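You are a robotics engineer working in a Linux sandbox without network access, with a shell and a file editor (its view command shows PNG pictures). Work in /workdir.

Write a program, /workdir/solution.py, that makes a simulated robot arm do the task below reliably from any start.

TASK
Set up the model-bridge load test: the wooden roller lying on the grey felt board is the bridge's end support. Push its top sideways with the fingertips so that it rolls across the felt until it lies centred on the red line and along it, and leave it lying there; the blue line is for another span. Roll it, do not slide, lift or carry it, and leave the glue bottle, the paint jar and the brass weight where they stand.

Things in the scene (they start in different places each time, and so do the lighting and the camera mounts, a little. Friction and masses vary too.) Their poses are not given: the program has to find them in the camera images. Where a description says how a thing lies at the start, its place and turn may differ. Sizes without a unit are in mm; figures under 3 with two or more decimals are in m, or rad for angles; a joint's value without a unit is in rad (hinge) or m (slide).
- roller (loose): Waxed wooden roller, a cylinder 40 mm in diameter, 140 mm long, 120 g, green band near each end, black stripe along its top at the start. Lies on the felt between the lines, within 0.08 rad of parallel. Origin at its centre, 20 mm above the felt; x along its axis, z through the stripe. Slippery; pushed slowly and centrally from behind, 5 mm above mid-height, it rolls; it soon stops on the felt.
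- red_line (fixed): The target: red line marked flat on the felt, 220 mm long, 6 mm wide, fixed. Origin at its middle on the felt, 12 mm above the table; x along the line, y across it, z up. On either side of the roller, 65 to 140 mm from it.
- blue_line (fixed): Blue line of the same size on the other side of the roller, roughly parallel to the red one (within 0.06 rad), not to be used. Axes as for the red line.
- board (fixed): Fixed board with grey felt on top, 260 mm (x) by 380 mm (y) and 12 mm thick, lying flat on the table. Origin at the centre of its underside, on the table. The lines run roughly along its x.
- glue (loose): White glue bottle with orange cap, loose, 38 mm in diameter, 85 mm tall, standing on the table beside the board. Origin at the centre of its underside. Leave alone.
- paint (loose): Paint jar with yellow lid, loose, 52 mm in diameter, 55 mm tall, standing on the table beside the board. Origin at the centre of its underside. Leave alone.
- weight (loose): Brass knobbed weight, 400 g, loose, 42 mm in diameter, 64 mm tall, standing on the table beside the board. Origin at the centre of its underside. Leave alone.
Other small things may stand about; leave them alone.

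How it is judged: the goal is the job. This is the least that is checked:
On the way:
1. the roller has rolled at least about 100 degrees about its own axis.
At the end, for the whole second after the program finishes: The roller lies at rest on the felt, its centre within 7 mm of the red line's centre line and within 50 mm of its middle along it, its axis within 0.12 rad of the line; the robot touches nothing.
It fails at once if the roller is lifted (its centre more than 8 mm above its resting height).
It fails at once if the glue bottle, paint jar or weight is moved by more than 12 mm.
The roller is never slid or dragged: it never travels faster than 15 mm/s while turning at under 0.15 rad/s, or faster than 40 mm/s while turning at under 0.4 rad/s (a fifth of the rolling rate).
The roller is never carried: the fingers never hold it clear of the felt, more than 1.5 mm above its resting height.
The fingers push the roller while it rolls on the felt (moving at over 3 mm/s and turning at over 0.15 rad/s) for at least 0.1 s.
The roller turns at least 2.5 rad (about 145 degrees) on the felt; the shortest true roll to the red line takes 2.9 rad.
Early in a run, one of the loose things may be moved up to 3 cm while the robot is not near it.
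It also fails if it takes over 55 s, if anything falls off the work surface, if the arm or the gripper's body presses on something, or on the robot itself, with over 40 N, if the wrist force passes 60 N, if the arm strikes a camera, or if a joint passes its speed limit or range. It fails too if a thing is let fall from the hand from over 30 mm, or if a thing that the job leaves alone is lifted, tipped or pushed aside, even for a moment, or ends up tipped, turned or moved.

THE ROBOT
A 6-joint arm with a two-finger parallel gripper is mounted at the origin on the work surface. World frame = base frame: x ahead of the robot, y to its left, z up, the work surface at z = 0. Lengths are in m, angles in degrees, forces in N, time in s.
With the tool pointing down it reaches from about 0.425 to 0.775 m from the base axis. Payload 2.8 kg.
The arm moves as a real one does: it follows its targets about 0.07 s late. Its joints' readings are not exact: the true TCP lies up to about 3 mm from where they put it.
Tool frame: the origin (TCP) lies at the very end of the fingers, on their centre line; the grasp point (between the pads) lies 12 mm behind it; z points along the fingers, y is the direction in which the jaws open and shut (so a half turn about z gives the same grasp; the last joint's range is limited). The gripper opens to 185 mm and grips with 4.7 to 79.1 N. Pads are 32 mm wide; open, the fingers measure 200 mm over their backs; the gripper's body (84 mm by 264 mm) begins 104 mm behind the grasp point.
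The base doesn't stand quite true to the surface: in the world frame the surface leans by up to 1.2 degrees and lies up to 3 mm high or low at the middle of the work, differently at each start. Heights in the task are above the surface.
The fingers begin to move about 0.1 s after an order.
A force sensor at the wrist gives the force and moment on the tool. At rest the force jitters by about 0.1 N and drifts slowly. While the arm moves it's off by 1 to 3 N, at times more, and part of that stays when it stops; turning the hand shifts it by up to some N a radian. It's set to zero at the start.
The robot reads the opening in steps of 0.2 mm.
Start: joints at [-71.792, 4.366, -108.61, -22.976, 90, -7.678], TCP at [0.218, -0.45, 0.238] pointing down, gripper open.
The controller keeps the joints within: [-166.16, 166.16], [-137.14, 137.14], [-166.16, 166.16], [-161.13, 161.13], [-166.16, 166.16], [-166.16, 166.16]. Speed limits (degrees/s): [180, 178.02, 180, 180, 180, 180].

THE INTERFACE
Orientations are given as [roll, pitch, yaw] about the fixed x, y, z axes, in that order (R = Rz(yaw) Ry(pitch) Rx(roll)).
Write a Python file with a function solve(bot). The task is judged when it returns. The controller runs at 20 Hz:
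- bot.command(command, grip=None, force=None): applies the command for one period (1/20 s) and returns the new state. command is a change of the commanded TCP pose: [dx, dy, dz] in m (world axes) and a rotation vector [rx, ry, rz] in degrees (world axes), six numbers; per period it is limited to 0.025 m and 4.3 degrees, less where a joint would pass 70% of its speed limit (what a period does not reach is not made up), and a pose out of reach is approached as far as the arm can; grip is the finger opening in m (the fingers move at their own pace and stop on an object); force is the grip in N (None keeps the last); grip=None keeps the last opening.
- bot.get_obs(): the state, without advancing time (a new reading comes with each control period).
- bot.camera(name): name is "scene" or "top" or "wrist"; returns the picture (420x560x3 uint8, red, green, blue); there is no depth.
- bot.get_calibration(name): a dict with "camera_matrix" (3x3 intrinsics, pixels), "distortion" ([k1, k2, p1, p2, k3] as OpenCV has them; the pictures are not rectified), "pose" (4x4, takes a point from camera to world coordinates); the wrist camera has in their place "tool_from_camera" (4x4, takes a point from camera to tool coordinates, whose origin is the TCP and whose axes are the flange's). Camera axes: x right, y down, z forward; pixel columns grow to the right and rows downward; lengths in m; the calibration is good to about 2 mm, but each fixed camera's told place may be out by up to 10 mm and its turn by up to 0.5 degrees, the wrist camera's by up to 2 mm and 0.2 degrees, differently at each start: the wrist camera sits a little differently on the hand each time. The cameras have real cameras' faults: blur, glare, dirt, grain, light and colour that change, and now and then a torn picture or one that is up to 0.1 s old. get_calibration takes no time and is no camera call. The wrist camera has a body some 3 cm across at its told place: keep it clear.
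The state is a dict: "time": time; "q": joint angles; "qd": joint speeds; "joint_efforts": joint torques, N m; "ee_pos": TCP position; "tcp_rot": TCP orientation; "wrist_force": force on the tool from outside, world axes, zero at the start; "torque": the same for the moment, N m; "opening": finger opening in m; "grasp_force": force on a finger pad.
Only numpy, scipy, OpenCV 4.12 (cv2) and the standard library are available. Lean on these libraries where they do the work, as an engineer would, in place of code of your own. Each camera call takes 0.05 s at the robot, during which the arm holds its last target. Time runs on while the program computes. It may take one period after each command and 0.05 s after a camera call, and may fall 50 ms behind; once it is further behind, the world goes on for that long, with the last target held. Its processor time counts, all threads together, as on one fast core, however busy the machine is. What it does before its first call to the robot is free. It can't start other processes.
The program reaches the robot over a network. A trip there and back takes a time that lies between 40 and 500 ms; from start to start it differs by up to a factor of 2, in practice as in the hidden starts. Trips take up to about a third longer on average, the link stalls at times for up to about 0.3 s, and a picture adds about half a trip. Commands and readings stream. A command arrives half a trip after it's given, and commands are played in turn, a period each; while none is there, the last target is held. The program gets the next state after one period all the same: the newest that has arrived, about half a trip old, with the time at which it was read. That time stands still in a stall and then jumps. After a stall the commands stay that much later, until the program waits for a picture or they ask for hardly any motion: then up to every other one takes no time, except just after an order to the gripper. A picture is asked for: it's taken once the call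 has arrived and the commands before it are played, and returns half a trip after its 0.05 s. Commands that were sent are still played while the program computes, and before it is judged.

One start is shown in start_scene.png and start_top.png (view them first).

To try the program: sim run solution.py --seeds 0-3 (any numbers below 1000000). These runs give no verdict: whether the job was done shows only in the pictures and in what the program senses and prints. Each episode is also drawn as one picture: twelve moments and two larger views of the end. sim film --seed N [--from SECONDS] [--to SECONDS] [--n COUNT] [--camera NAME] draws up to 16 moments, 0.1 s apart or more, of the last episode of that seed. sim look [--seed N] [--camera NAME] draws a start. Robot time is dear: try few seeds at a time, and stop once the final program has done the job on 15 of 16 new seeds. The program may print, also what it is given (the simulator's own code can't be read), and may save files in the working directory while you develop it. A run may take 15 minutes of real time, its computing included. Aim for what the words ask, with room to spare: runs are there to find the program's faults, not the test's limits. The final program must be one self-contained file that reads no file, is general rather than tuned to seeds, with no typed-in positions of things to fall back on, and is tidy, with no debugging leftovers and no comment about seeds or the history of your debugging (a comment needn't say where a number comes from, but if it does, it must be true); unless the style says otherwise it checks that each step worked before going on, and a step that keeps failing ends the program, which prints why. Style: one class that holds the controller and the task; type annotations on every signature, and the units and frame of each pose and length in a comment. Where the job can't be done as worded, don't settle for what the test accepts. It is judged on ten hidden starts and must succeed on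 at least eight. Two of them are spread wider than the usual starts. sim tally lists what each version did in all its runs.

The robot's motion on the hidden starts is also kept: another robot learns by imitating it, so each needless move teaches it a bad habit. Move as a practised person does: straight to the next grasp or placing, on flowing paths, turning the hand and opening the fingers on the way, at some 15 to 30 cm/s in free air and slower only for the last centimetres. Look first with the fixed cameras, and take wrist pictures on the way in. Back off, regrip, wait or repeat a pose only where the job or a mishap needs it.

View /workdir/start_scene.png

View /workdir/start_top.png

```bash
cd /workdir; ls -la; sim --help; sim run --help; sim look --help; sim film --help; nproc; python3 -V
```

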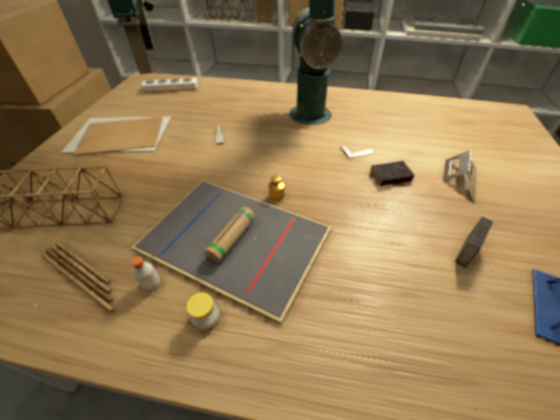

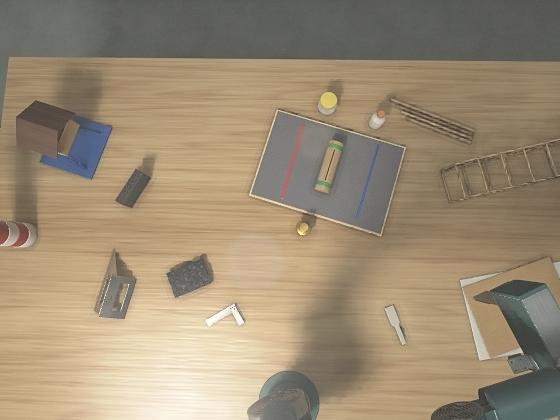

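```text
total 568
drwxr-xr-x  3 agent agent   4096 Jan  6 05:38 .
drwxr-xr-x 23 root  root    4096 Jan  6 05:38 ..
drwxr-xr-x  2 agent agent   4096 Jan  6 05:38 pics
-rw-r--r--  1 agent agent 269760 Jan  1  1970 start_scene.png
-rw-r--r--  1 agent agent 296346 Jan  1  1970 start_top.png
usage: sim [-h] {run,look,film,tally} ...

positional arguments:
  {run,look,film,tally}

options:
  -h, --help            show this help message and exit
usage: sim run [-h] [--seeds SEEDS] [--film] program

positional arguments:
  program

options:
  -h, --help     show this help message and exit
  --seeds SEEDS
  --film
usage: sim look [-h] [--seed SEED] [--camera CAMERA]

options:
  -h, --help       show this help message and exit
  --seed SEED
  --camera CAMERA
usage: sim film [-h] [--seed SEED] [--from START] [--to STOP] [--n N]
                [--camera CAMERA]

options:
  -h, --help       show this help message and exit
  --seed SEED
  --from START
  --to STOP
  --n N
  --camera CAMERA
4
Python 3.13.15
```

```bash
cd /workdir; mkdir -p dev; cat > dev/probe.py <<'E'
import numpy as np, cv2, pickle, time, os
def solve(bot):
    np.set_printoptions(precision=4, suppress=True)
    o=bot.get_obs(); print(o)
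    d={}
    for n in ("scene","top","wrist"):
        c=bot.get_calibration(n); print(n,c)
        d[n]=(c,bot.camera(n)); print(bot.get_obs()['time'])
    k=len([f for f in os.listdir('/workdir/dev') if f.startswith('probe_')])
    pickle.dump(d,open(f'/workdir/dev/probe_{k}.pkl','wb'))
E
sim run dev/probe.py --seeds 0-1; ls dev pics; for s in 2 3 4 5 6 7; do sim look --seed $s --camera top; done
```

```text
seed 0: ran (1.88 s)
  peaks (forces smoothed over 0.04 s; joint_speed as a share of its limit): {'wrist_N': 0.15, 'joint_speed': 0.0}
  printed:
    {'time': 0.0, 'q': array([ -71.7919,    4.3967, -108.6577,  -22.9455,   90.0003,   -7.679 ]), 'qd': array([ 0.0109, -0.0239, -0.0401, -0.0158, -0.0458, -0.0121]), 'joint_efforts': array([ -0.0868, -27.2413,  23.8339,  -5.456 ,  -0.0111,   0.0161]), 'ee_pos': array([ 0.2182, -0.4494,  0.2377]), 'tcp_rot': array([-179.9852,    0.1079,  -64.1128]), 'wrist_force': array([0., 0., 0.]), 'torque': array([-0.0001, -0.0009,  0.0005]), 'grasp_force': 0.0, 'opening': 0.18456899999999998}
    scene {'camera_matrix': array([[293.25,   0.  , 289.5 ],
           [  0.  , 293.25, 216.25],
           [  0.  ,   0.  ,   1.  ]]), 'distortion': array([-0.0305,  0.    ,  0.    ,  0.    ,  0.    ]), 'pose': array([[-0.1385,  0.7406, -0.6575,  0.9935],
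           [ 0.9902,  0.1171, -0.0766,  0.0744],
           [ 0.0202, -0.6617, -0.7495,  0.5562],
           [ 0.    ,  0.    ,  0.    ,  1.    ]])}
    0.1333
    top {'camera_matrix': array([[429.485 ,   0.    , 276.805 ],
           [  0.    , 429.485 , 189.9875],
           [  0.    ,   0.    ,   1.    ]]), 'distortion': array([0., 0., 0., 0., 0.]), 'pose': array([[-0.0102, -0.987 ,  0.1607,  0.3818],
           [-0.9999,  0.0116,  0.0078, -0.0001],
           [-0.0096, -0.1606, -0.987 ,  1.1824],
           [ 0.    ,  0.    ,  0.    ,  1.    ]])}
    0.375
    wrist {'camera_matrix': array([[341.915 ,   0.    , 277.7675],
           [  0.    , 341.46  , 210.3137],
           [  0.    ,   0.    ,   1.    ]]), 'distortion': array([-0.0522,  0.0589,  0.0002,  0.0008, -0.0194]), 'tool_from_camera': array([[ 0.0006, -0.967 , -0.2549,  0.0839],
           [ 1.    ,  0.0008, -0.001 ,  0.0171],
           [ 0.0011, -0.2549,  0.967 , -0.2084],
           [ 0.    ,  0.    ,  0.    ,  1.    ]])}
    0.5333
seed 1: ran (1.77 s)
  peaks (forces smoothed over 0.04 s; joint_speed as a share of its limit): {'wrist_N': 0.02, 'joint_speed': 0.0}
  printed:
    {'time': 0.0, 'q': array([ -71.7922,    4.3977, -108.6589,  -22.9462,   89.9999,   -7.6773]), 'qd': array([-0.0131,  0.0069, -0.0319,  0.0018,  0.0496,  0.0438]), 'joint_efforts': array([  0.3561, -20.3858,  18.1195,  -5.4373,   0.0682,   0.038 ]), 'ee_pos': array([ 0.2182, -0.4494,  0.2377]), 'tcp_rot': array([-179.9854,    0.1095,  -64.1149]), 'wrist_force': array([0., 0., 0.]), 'torque': array([0.0102, 0.0068, 0.0038]), 'grasp_force': 0.0, 'opening': 0.18456899999999998}
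    scene {'camera_matrix': array([[293.25,   0.  , 289.5 ],
           [  0.  , 293.25, 216.25],
           [  0.  ,   0.  ,   1.  ]]), 'distortion': array([-0.0305,  0.    ,  0.    ,  0.    ,  0.    ]), 'pose': array([[-0.0704,  0.7146, -0.696 ,  1.0062],
           [ 0.9975,  0.0567, -0.0427,  0.0609],
           [ 0.0089, -0.6972, -0.7168,  0.5033],
           [ 0.    ,  0.    ,  0.    ,  1.    ]])}
    0.1167
    top {'camera_matrix': array([[429.485 ,   0.    , 276.805 ],
           [  0.    , 429.485 , 189.9875],
           [  0.    ,   0.    ,   1.    ]]), 'distortion': array([0., 0., 0., 0., 0.]), 'pose': array([[-0.0199, -0.9879,  0.1535,  0.3789],
           [-0.9998,  0.0204,  0.0022,  0.0265],
           [-0.0053, -0.1535, -0.9881,  1.2007],
           [ 0.    ,  0.    ,  0.    ,  1.    ]])}
    0.2667
    wrist {'camera_matrix': array([[341.915 ,   0.    , 277.7675],
           [  0.    , 341.46  , 210.3137],
           [  0.    ,   0.    ,   1.    ]]), 'distortion': array([-0.0522,  0.0589,  0.0002,  0.0008, -0.0194]), 'tool_from_camera': array([[ 0.0006, -0.967 , -0.2549,  0.0839],
           [ 1.    ,  0.0008, -0.001 ,  0.0171],
           [ 0.0011, -0.2549,  0.967 , -0.2084],
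           [ 0.    ,  0.    ,  0.    ,  1.    ]])}
    0.4333
2 run
dev:
probe.py
probe_0.pkl
probe_1.pkl

pics:
picture: /workdir/pics/look_1.png
picture: /workdir/pics/look_2.png
picture: /workdir/pics/look_3.png
picture: /workdir/pics/look_4.png
picture: /workdir/pics/look_5.png
picture: /workdir/pics/look_6.png
```

```bash
cd /workdir; ls pics; for s in 8 9 10 11 12 13; do sim look --seed $s --camera top; done; python3 -c "
import cv2,numpy as np
ims=[cv2.imread(f'pics/look_{i}.png') for i in range(1,13)]
print(ims[0].shape)
cv2.imwrite('dev/m.png',np.vstack([np.hstack(ims[i*3:i*3+3]) for i in range(4)]))"
```

View /workdir/dev/m.png

```text
look_1.png
look_2.png
look_3.png
look_4.png
look_5.png
look_6.png
picture: /workdir/pics/look_7.png
picture: /workdir/pics/look_8.png
picture: /workdir/pics/look_9.png
picture: /workdir/pics/look_10.png
picture: /workdir/pics/look_11.png
picture: /workdir/pics/look_12.png
(420, 560, 3)
```

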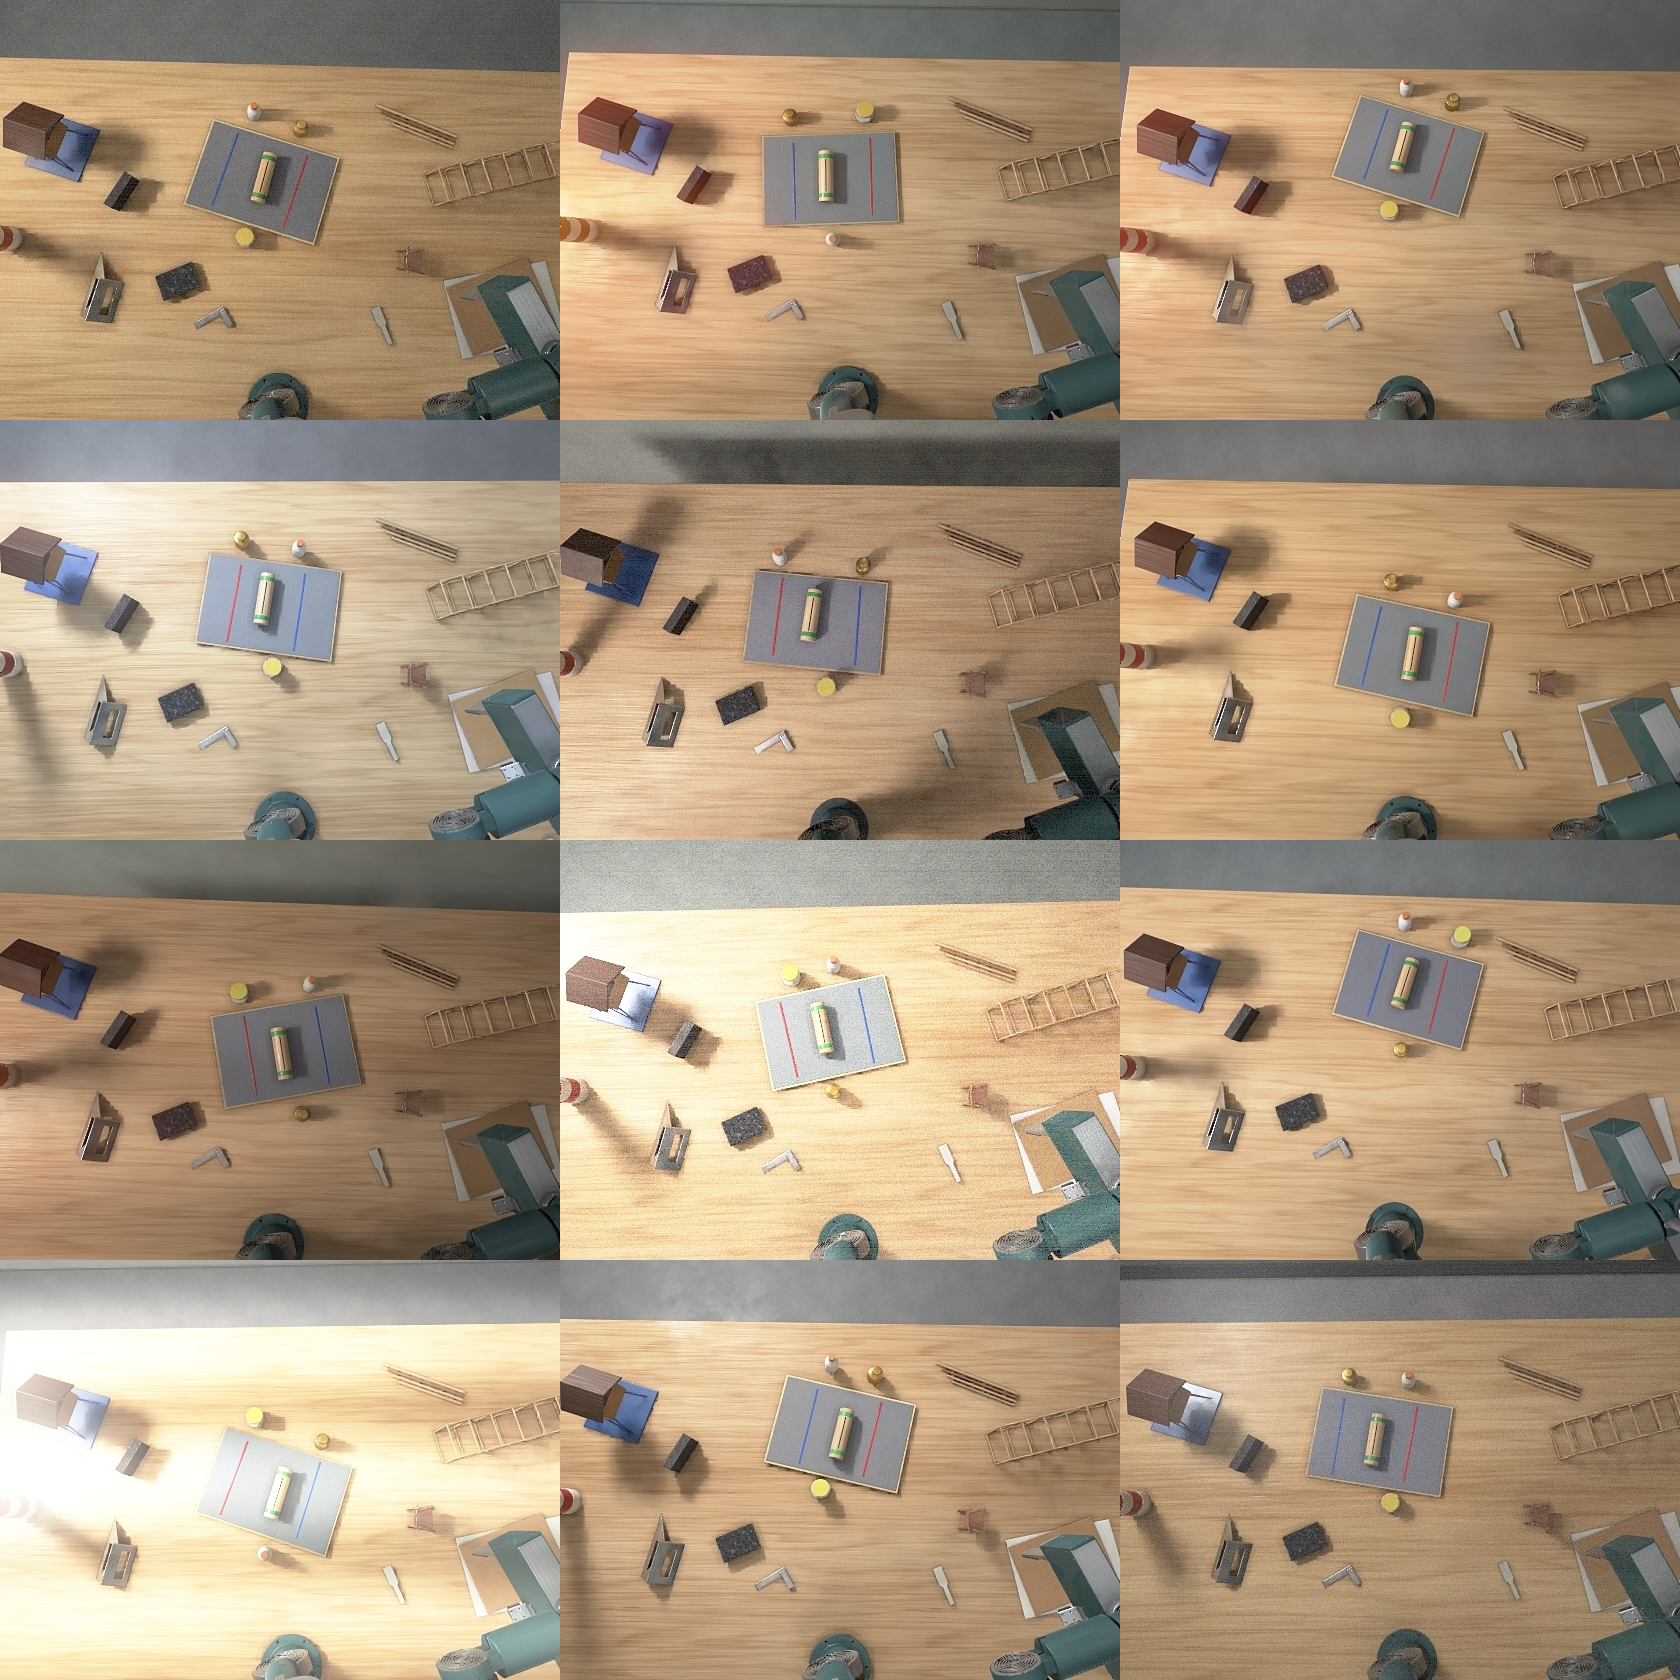

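```bash
cd /workdir; python3 -c "
import cv2,numpy as np,pickle
r=[]
for k in (0,1):
    d=pickle.load(open(f'dev/probe_{k}.pkl','rb'))
    r.append(np.hstack([d[n][1][...,::-1] for n in d]))
cv2.imwrite('dev/m.png',np.vstack(r))
ims=[cv2.resize(cv2.imread(f'pics/look_{i}.png')[100:260,180:380],None,fx=4,fy=4,interpolation=cv2.INTER_CUBIC) for i in (5,7,8,10)]
cv2.imwrite('dev/m2.png',np.vstack([np.hstack(ims[:2]),np.hstack(ims[2:])]))
"
```

View /workdir/dev/m.png

View /workdir/dev/m2.png

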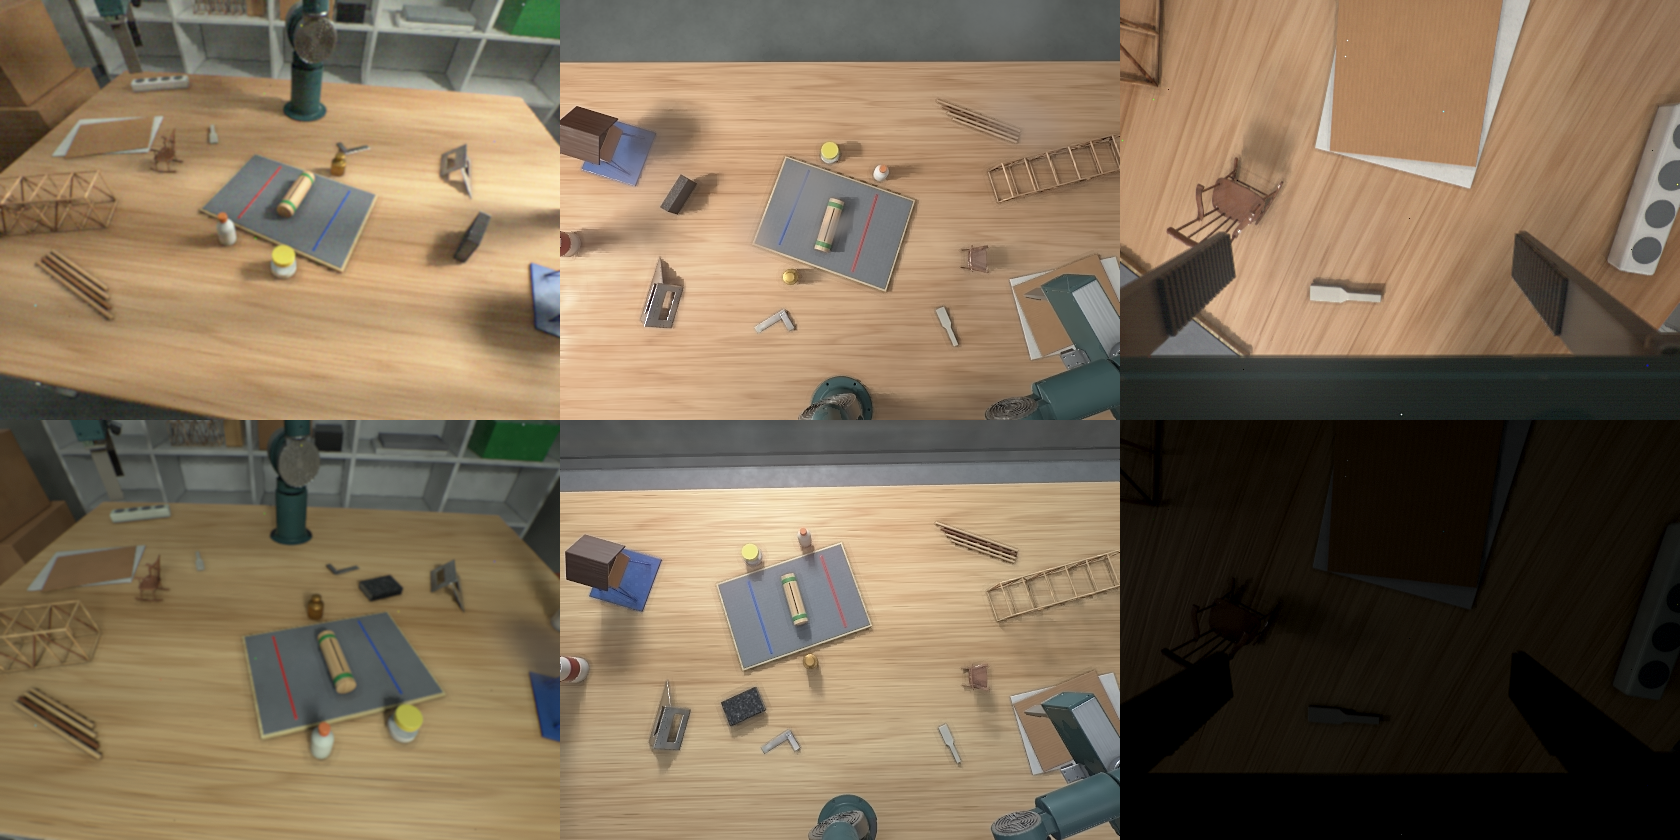

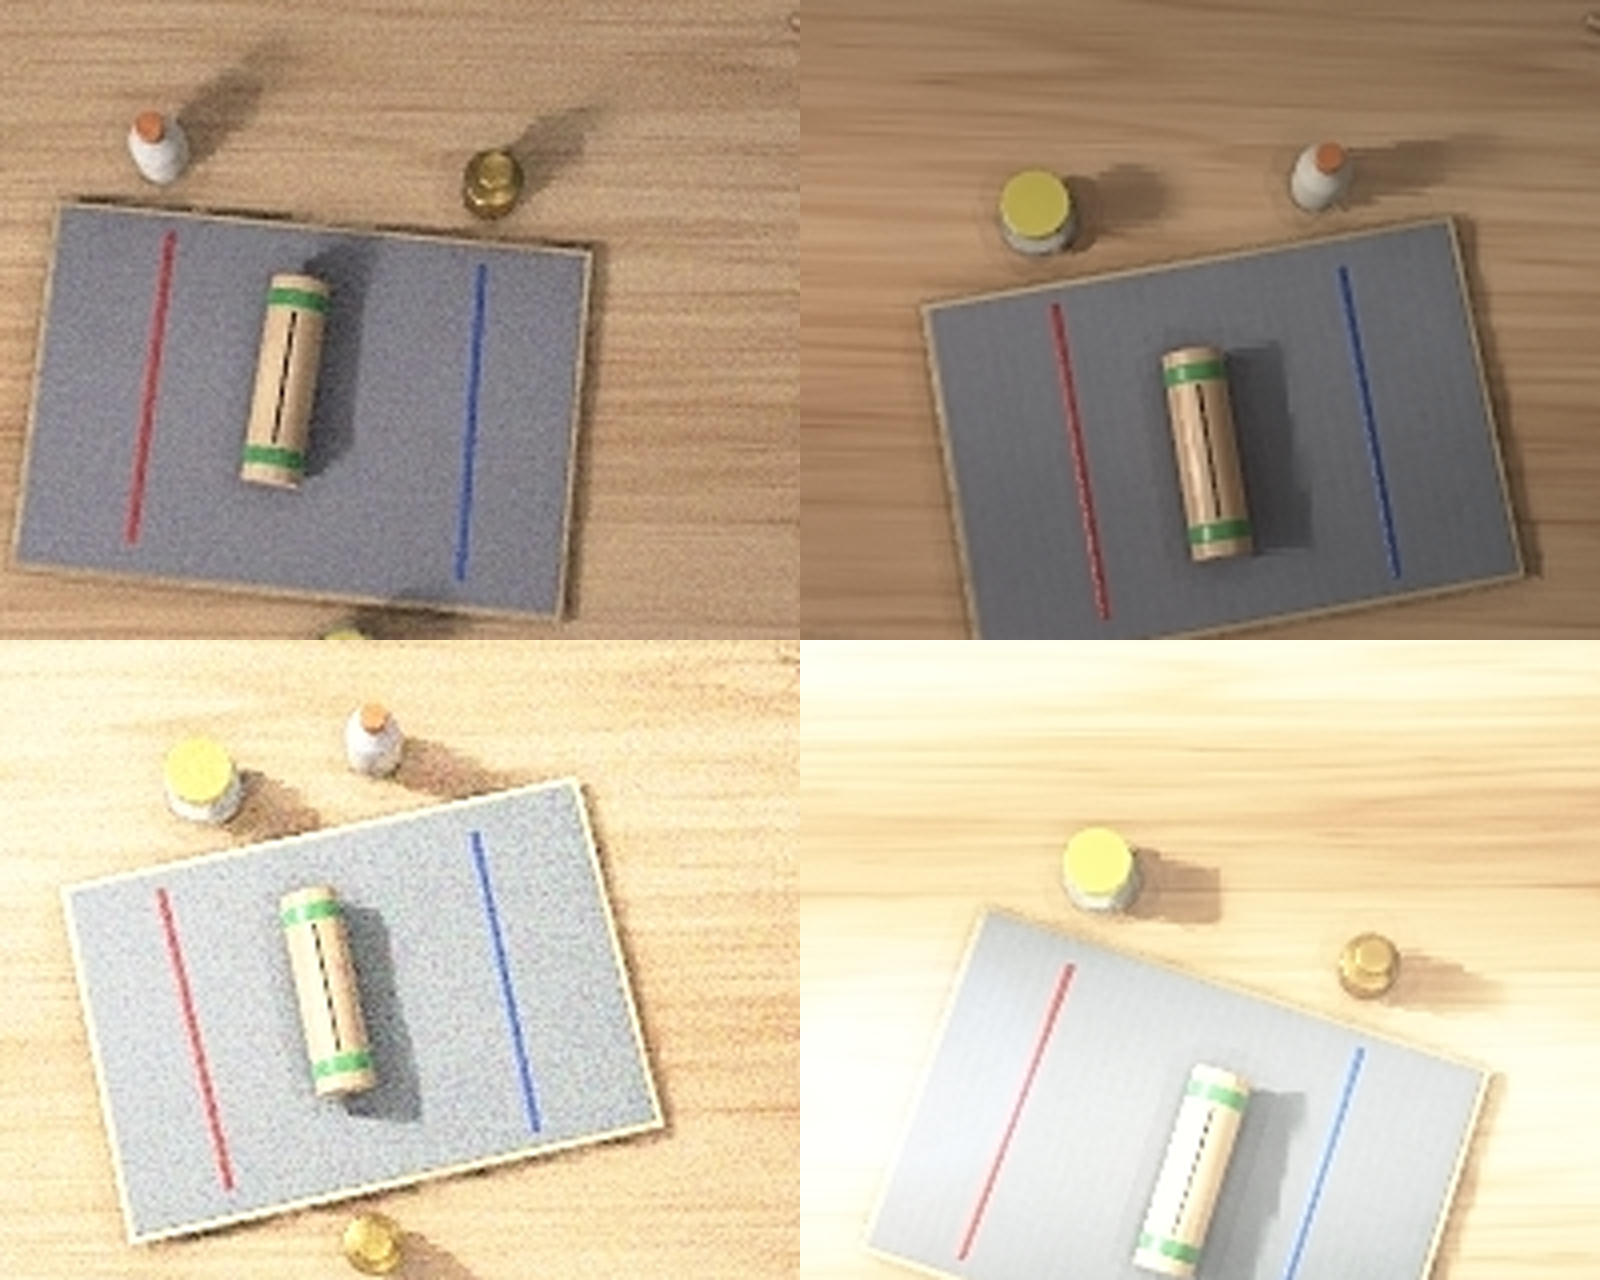

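```bash
cd /workdir; cat > solution.py <<'E'
"""Roll the wooden roller onto the red line with the fingertips.

Lengths are in m, angles in rad, times in s, and poses in the world (base) frame,
unless a comment says otherwise. The roller and the line are each described by a
"lie": [x, y, height of the felt there, heading of the long axis].
"""
from __future__ import annotations

from itertools import combinations
from typing import Any

import cv2
import numpy as np
from scipy.ndimage import gaussian_filter1d, uniform_filter1d
from scipy.spatial.transform import Rotation, Slerp

Array = np.ndarray
# Undistorted RGB picture, 3x4 projection (world to pixels), camera position (world).
View = tuple[Array, Array, Array]

PERIOD = 0.05               # s, one control period
UP = np.array([0.0, 0.0, 1.0])  # world

FELT_HEIGHT = 0.012         # m, nominal, world z
RADIUS = 0.020              # m, roller
ROLLER_LENGTH = 0.140       # m
BAND_SPACING = 0.110        # m, between the middles of the green bands
LINE_LENGTH = 0.220         # m

OPENING = 0.050             # m, the two fingertips straddle the roller's middle
TIP_EDGE = np.array([0.016, 0.0, 0.0])  # m, tool frame: the fingertips' leading edge
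TILT = np.radians(12.0)     # rad, the fingertips lead the hand
PUSH_RISE = 0.005           # m, contact above the roller's axis
HOVER = 0.090               # m, above the contact height
RUN_UP = 0.018              # m, the fingers come down this far behind the contact
STOP_SHORT = 0.010          # m, before the line, where the rest of the way is measured

AIR_SPEED = 0.28            # m/s
NEAR_SPEED = 0.16           # m/s, going down to the roller and up from it
ROLL_SPEED = 0.035          # m/s
TOUCH_SPEED = 0.012         # m/s, meeting the roller and leaving it on the line
TURN_SPEED = np.radians(75.0)  # rad/s
FORCE_LIMIT = 12.0          # N, change of wrist force that means an obstruction


class RollerTask:
    """Finds the roller and the red line, and rolls the one onto the other."""

    def __init__(self, bot: Any) -> None:
        self.bot = bot
        state = bot.get_obs()
        self.position = np.array(state["ee_pos"], float)  # m, commanded TCP, world
        self.rotation = self.tool_rotation(state)         # commanded, tool to world

    # ---------------------------------------------------------------- geometry

    @staticmethod
    def tool_rotation(state: dict[str, Any]) -> Rotation:
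        """Measured rotation from tool to world."""
        return Rotation.from_euler("xyz", state["tcp_rot"], degrees=True)

    @staticmethod
    def axes(heading: float) -> tuple[Array, Array]:
        """Level unit vectors (world) along a heading (rad) and to its left."""
        c, s = np.cos(heading), np.sin(heading)
        return np.array([c, s, 0.0]), np.array([-s, c, 0.0])

    @staticmethod
    def half_turn(angle: float) -> float:
        """An undirected angle (rad), brought into [-pi/2, pi/2)."""
        return float((angle + np.pi / 2) % np.pi - np.pi / 2)

    def miss(self, roller: Array, line: Array) -> tuple[float, float, float]:
        """The roller in the line's frame: across (m), along (m) and turn (rad)."""
        along, across = self.axes(line[3])
        offset = roller[:3] - line[:3]
        return float(offset @ across), float(offset @ along), self.half_turn(roller[3] - line[3])

    # ------------------------------------------------------------------ vision

    def photograph(self, name: str) -> View:
        """Take a picture with the arm at rest."""
        picture = self.bot.camera(name)
        calibration = self.bot.get_calibration(name)
        if name == "wrist":
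            state = self.bot.get_obs()
            tool = np.eye(4)  # tool to world
            tool[:3, :3], tool[:3, 3] = self.tool_rotation(state).as_matrix(), state["ee_pos"]
            pose = tool @ calibration["tool_from_camera"]  # camera to world
        else:
            pose = np.asarray(calibration["pose"])
        matrix = np.asarray(calibration["camera_matrix"])
        picture = cv2.undistort(picture.astype(np.float32), matrix, np.asarray(calibration["distortion"]))
        return picture, matrix @ np.linalg.inv(pose)[:3], pose[:3, 3]

    def plan_view(self, view: View, lie: Array, half: tuple[float, float],
                  step: float) -> tuple[Array, Array, Array]:
        """The picture resampled on the level plane through a lie.

        half: half extents (m) along and across it; step: m per pixel. Returns the patch
        and, in the lie's frame, the along (m) of its rows and the across (m) of its columns.
        """
        along, across = self.axes(lie[3])
        rows, columns = (np.arange(-round(h / step), round(h / step) + 1) * step for h in half)
        corner = lie[:3] + rows[0] * along + columns[0] * across
        plane = np.vstack([np.column_stack([across * step, along * step, corner]), [0, 0, 1]])
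        patch = cv2.warpPerspective(view[0], view[1] @ plane, (len(columns), len(rows)),
                                    flags=cv2.INTER_LINEAR | cv2.WARP_INVERSE_MAP)
        return patch, rows, columns

    def felt_colour(self, view: View, lie: Array) -> Array:
        """Median RGB of the felt around a lie."""
        patch = self.plan_view(view, lie, (0.10, 0.07), 0.004)[0].reshape(-1, 3)
        seen = patch[patch.sum(axis=1) > 0]
        return np.median(seen, axis=0) + 1 if len(seen) else np.ones(3, np.float32)

    @staticmethod
    def tint(patch: Array, grey: Array, colour: str) -> Array:
        """How green or how red each pixel is, whatever the light; grey is neutral RGB."""
        r, g, b = cv2.split(cv2.GaussianBlur(patch / grey, (0, 0), 1.0))
        excess = g - np.maximum(r, b) if colour == "green" else r - g - np.abs(g - b)
        return excess / (r + g + b + 0.5)

    def spot_roller(self, view: View, centre: Array, reach: float, grey: Array) -> Array | None:
        """Rough lie of the best pair of green bands within reach (m) of a lie."""
        level = np.array([centre[0], centre[1], centre[2] + 1.8 * RADIUS, 0.0])
        patch, xs, ys = self.plan_view(view, level, (reach, reach), 0.003)
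        green = cv2.GaussianBlur(np.maximum(self.tint(patch, grey, "green"), 0), (0, 0), 2.0)
        green -= cv2.blur(green, (21, 21))
        rows, columns = np.nonzero((green == cv2.dilate(green, np.ones((13, 13)))) & (green > 0.008))
        peaks = sorted(zip(green[rows, columns], xs[rows], ys[columns]), reverse=True)[:8]
        pairs = [(b[0], a, b) for a, b in combinations(peaks, 2)
                 if abs(np.hypot(a[1] - b[1], a[2] - b[2]) - BAND_SPACING) < 0.018]
        if not pairs:
            return None
        _, a, b = max(pairs)
        return np.array([centre[0] + (a[1] + b[1]) / 2, centre[1] + (a[2] + b[2]) / 2, centre[2],
                         self.half_turn(np.arctan2(a[2] - b[2], a[1] - b[1]))])

    def fit_roller(self, view: View, rough: Array) -> tuple[Array, float] | None:
        """The roller's lie at the given felt height, and its apparent over its true size."""
        eye, lie = view[2], rough.copy()
        grey = self.felt_colour(view, lie)
        for _ in range(3):
            along, across = self.axes(lie[3])
            bands = []  # m, world: centres of the two bands, on the roller's axis
            for side in (-0.5, 0.5):
                centre = lie[:3] + side * BAND_SPACING * along + RADIUS * UP
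                facing = eye - centre - (eye - centre) @ along * along
                bulge = np.pi / 4 * RADIUS * facing / np.linalg.norm(facing)  # of the visible half
                patch, rows, columns = self.plan_view(view, np.append(centre + bulge, lie[3]),
                                                      (0.022, 0.038), 0.001)
                green = self.tint(patch, grey, "green")
                peak = np.percentile(green, 96)
                if peak < 0.02:
                    return None
                weight = np.clip((green / peak - 0.25) / 0.3, 0, 1)
                _, labels, stats, _ = cv2.connectedComponentsWithStats((weight > 0).astype(np.uint8))
                weight *= (labels > 0) & (stats[labels, cv2.CC_STAT_AREA] > 60)
                if weight.sum() < 200:
                    return None
                shift = rows @ weight.sum(axis=1) * along + columns @ weight.sum(axis=0) * across
                bands.append(centre + shift / weight.sum())
            axis = bands[1] - bands[0]
            lie[:2], lie[3] = (bands[0] + bands[1])[:2] / 2, np.arctan2(axis[1], axis[0])
        scale = float(np.linalg.norm(axis) / BAND_SPACING)
        return (lie, scale) if abs(scale - 1) < 0.08 else None

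    def redness(self, view: View, lie: Array, half: tuple[float, float], step: float,
                grey: Array) -> tuple[Array, Array, Array]:
        """A plan view in which only narrow red strokes along the lie stand out."""
        patch, rows, columns = self.plan_view(view, lie, half, step)
        red = np.maximum(self.tint(patch, grey, "red"), -0.02)
        flank = round(0.010 / step)
        return red - np.maximum(np.roll(red, flank, axis=1), np.roll(red, -flank, axis=1)), rows, columns

    def spot_line(self, view: View, near: Array, reach: float) -> Array | None:
        """Rough lie of the reddest stroke roughly parallel to a lie and within reach (m) of it."""
        red, rows, columns = self.redness(view, near, (0.12, reach), 0.002, self.felt_colour(view, near))
        slopes = np.linspace(-0.24, 0.24, 33)
        votes = np.array([cv2.warpAffine(red, np.array([[1, s, -s * (len(rows) // 2)], [0, 1, 0]]),
                                         red.shape[::-1], flags=cv2.WARP_INVERSE_MAP | cv2.INTER_LINEAR)
                          .mean(axis=0) for s in slopes])
        slope, column = np.unravel_index(votes.argmax(), votes.shape)
        if votes.max() < 0.008:
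            return None
        return np.append(near[:3] + columns[column] * self.axes(near[3])[1], near[3] + np.arctan(slopes[slope]))

    def fit_line(self, view: View, rough: Array) -> tuple[Array, float] | None:
        """The line's lie at the given felt height, and its apparent over its true size."""
        lie = rough.copy()
        grey = self.felt_colour(view, lie)
        for _ in range(2):
            red, rows, columns = self.redness(view, lie, (0.17, 0.022), 0.001, grey)
            core = np.abs(columns) < 0.0085
            red, columns = uniform_filter1d(red, 3, axis=0)[:, core], columns[core]
            peak = np.percentile(red.max(axis=1), 90)
            weight = np.maximum(red - 0.35 * peak, 0)
            marked = np.flatnonzero(uniform_filter1d((red.max(axis=1) > 0.45 * peak) * 1.0, 9) > 0.5)
            marked = marked[weight[marked].sum(axis=1) > 0]
            if peak < 0.02 or len(marked) < 25:
                return None
            points = np.column_stack([rows[marked], weight[marked] @ columns / weight[marked].sum(axis=1)])
            du, dv, u0, v0 = cv2.fitLine((points * 1000).astype(np.float32), cv2.DIST_HUBER, 0.7, 0.01, 0.001).ravel()
            profile = gaussian_filter1d(np.maximum(red, 0).sum(axis=1), 0.7)
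            ends = []  # m, along the lie
            for index, outward in ((marked[0], -1), (marked[-1], 1)):
                inner = np.clip(index - outward * np.arange(5, 15), 0, len(rows) - 1)
                edge = np.clip(index + outward * np.arange(-4, 7), 0, len(rows) - 1)
                level = np.clip((profile[edge] / max(np.median(profile[inner]), 1e-6) - 0.25) / 0.5, 0, 1)
                ends.append(rows[index] + outward * 0.001 * (level.sum() - 4.5))
            middle = (ends[0] + ends[1]) / 2
            along, across = self.axes(lie[3])
            lie[:3] += middle * along + (v0 / 1000 + dv / du * (middle - u0 / 1000)) * across
            lie[3] += np.arctan(dv / du)
        return lie, float((ends[1] - ends[0]) / LINE_LENGTH)

    @staticmethod
    def rescaled(view: View, lie: Array, scale: float) -> Array:
        """The lie moved along the line of sight to where the thing has its true size."""
        return np.append(view[2] + (lie[:3] - view[2]) / scale, lie[3])
E
cat > dev/t_top.py <<'E'
import sys; sys.path.insert(0,'/workdir')
import numpy as np, cv2, pickle, time, solution as S
np.set_printoptions(precision=4, suppress=True)
t=S.RollerTask.__new__(S.RollerTask)
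class B:
    def camera(s,n): return s.im
    def get_calibration(s,n): return s.c
t.bot=b=B()
ds=[pickle.load(open(f'dev/probe_{k}.pkl','rb')) for k in (0,1)]
L=[d[n] for d in ds for n in ('top','scene')]+[(ds[0]['top'][0],cv2.imread(f'pics/look_{i}.png')[...,::-1]) for i in range(1,13)]
for b.c,b.im in L:
    t0=time.time()
    v=t.photograph('top')
    r=t.spot_roller(v,np.array([.6,0,.012,0]),.4,np.full(3,np.median(v[0][::8,::8])+1,np.float32))
    r=t.fit_roller(v,r); l=t.spot_line(v,r[0],.2); l=t.fit_line(v,l)
    print(r,l,np.array(t.miss(r[0],l[0])),round(time.time()-t0,3))
E
python3 dev/t_top.py
```

```text
(array([ 0.4749,  0.0311,  0.012 , -0.3043]), 0.9877054950773791) (array([ 0.4553, -0.0647,  0.012 , -0.3302]), 1.0054725540219807) [ 0.097  -0.0125  0.0259] 0.025
(array([ 0.4507,  0.0269,  0.012 , -0.3014]), 1.0225588586624268) (array([ 0.4335, -0.0699,  0.012 , -0.323 ]), 1.0387868817440573) [ 0.0972 -0.0144  0.0216] 0.019
(array([0.5939, 0.1473, 0.012 , 0.2768]), 0.9754267361134079) (array([0.6195, 0.0393, 0.012 , 0.3097]), 0.9899069030382882) [ 0.1107  0.0085 -0.0329] 0.017
(array([0.609 , 0.1322, 0.012 , 0.2779]), 0.9797664740387163) (array([0.6351, 0.0251, 0.012 , 0.3073]), 0.9981287265259942) [ 0.1099  0.0075 -0.0294] 0.016
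(array([ 0.6045,  0.0445,  0.012 , -0.2563]), 0.9649461032631653) (array([ 0.5686, -0.0405,  0.012 , -0.3385]), 0.9781365963312881) [0.0921 0.0057 0.0822] 0.02
(array([0.6082, 0.0418, 0.012 , 0.0043]), 0.9739639954010737) (array([ 0.612 , -0.0849,  0.012 ,  0.0032]), 0.9910489758087682) [ 0.1267 -0.0034  0.0011] 0.019
(array([ 0.6901, -0.005 ,  0.012 , -0.2773]), 0.9549301733370158) (array([ 0.6479, -0.1176,  0.012 , -0.3394]), 0.9728092930595845) [0.1202 0.0023 0.062 ] 0.014
(array([ 0.6015,  0.0445,  0.012 , -0.1583]), 0.9744976439333181) (array([ 0.5957,  0.1282,  0.012 , -0.1759]), 0.9903816808019077) [-0.0814  0.0204  0.0176] 0.016
(array([ 0.5567,  0.0795,  0.012 , -0.1502]), 0.9793737591272982) (array([ 0.5579,  0.1734,  0.012 , -0.115 ]), 0.9891746438023719) [-0.0934  0.0095 -0.0351] 0.025
(array([ 0.4515, -0.0311,  0.012 , -0.1693]), 0.9786511994187104) (array([ 0.4313, -0.1338,  0.012 , -0.2082]), 0.9987041473692939) [ 0.1046 -0.0015  0.0388] 0.018
(array([ 0.506 , -0.0018,  0.012 ,  0.1458]), 0.9752347611659277) (array([0.5054, 0.0844, 0.012 , 0.1612]), 1.0003493007841329) [-0.0851 -0.0133 -0.0153] 0.021
(array([0.5766, 0.0506, 0.012 , 0.202 ]), 0.9620346252526696) (array([0.5486, 0.1431, 0.012 , 0.2327]), 0.9718368443086298) [-0.0964  0.0059 -0.0307] 0.02
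(array([ 0.7009, -0.0139,  0.012 , -0.3091]), 0.973611515641001) (array([ 0.6664, -0.1054,  0.012 , -0.2636]), 0.9884494655109434) [ 0.0973  0.0095 -0.0455] 0.019
(array([ 0.4532,  0.0054,  0.012 , -0.3258]), 0.9620428154491458) (array([ 0.4981,  0.1278,  0.012 , -0.355 ]), 0.9783926009973087) [-0.1303  0.0005  0.0292] 0.022
(array([ 0.6145, -0.0025,  0.012 , -0.2403]), 0.9723903651229256) (array([ 0.604 , -0.0887,  0.012 , -0.2646]), 0.9844283842524005) [ 0.0859 -0.0124  0.0243] 0.026
(array([ 0.5991,  0.0691,  0.012 , -0.1636]), 0.970213886233999) (array([ 0.5904, -0.0276,  0.012 , -0.1973]), 0.9851309268237938) [ 0.0966 -0.0104  0.0337] 0.021
```

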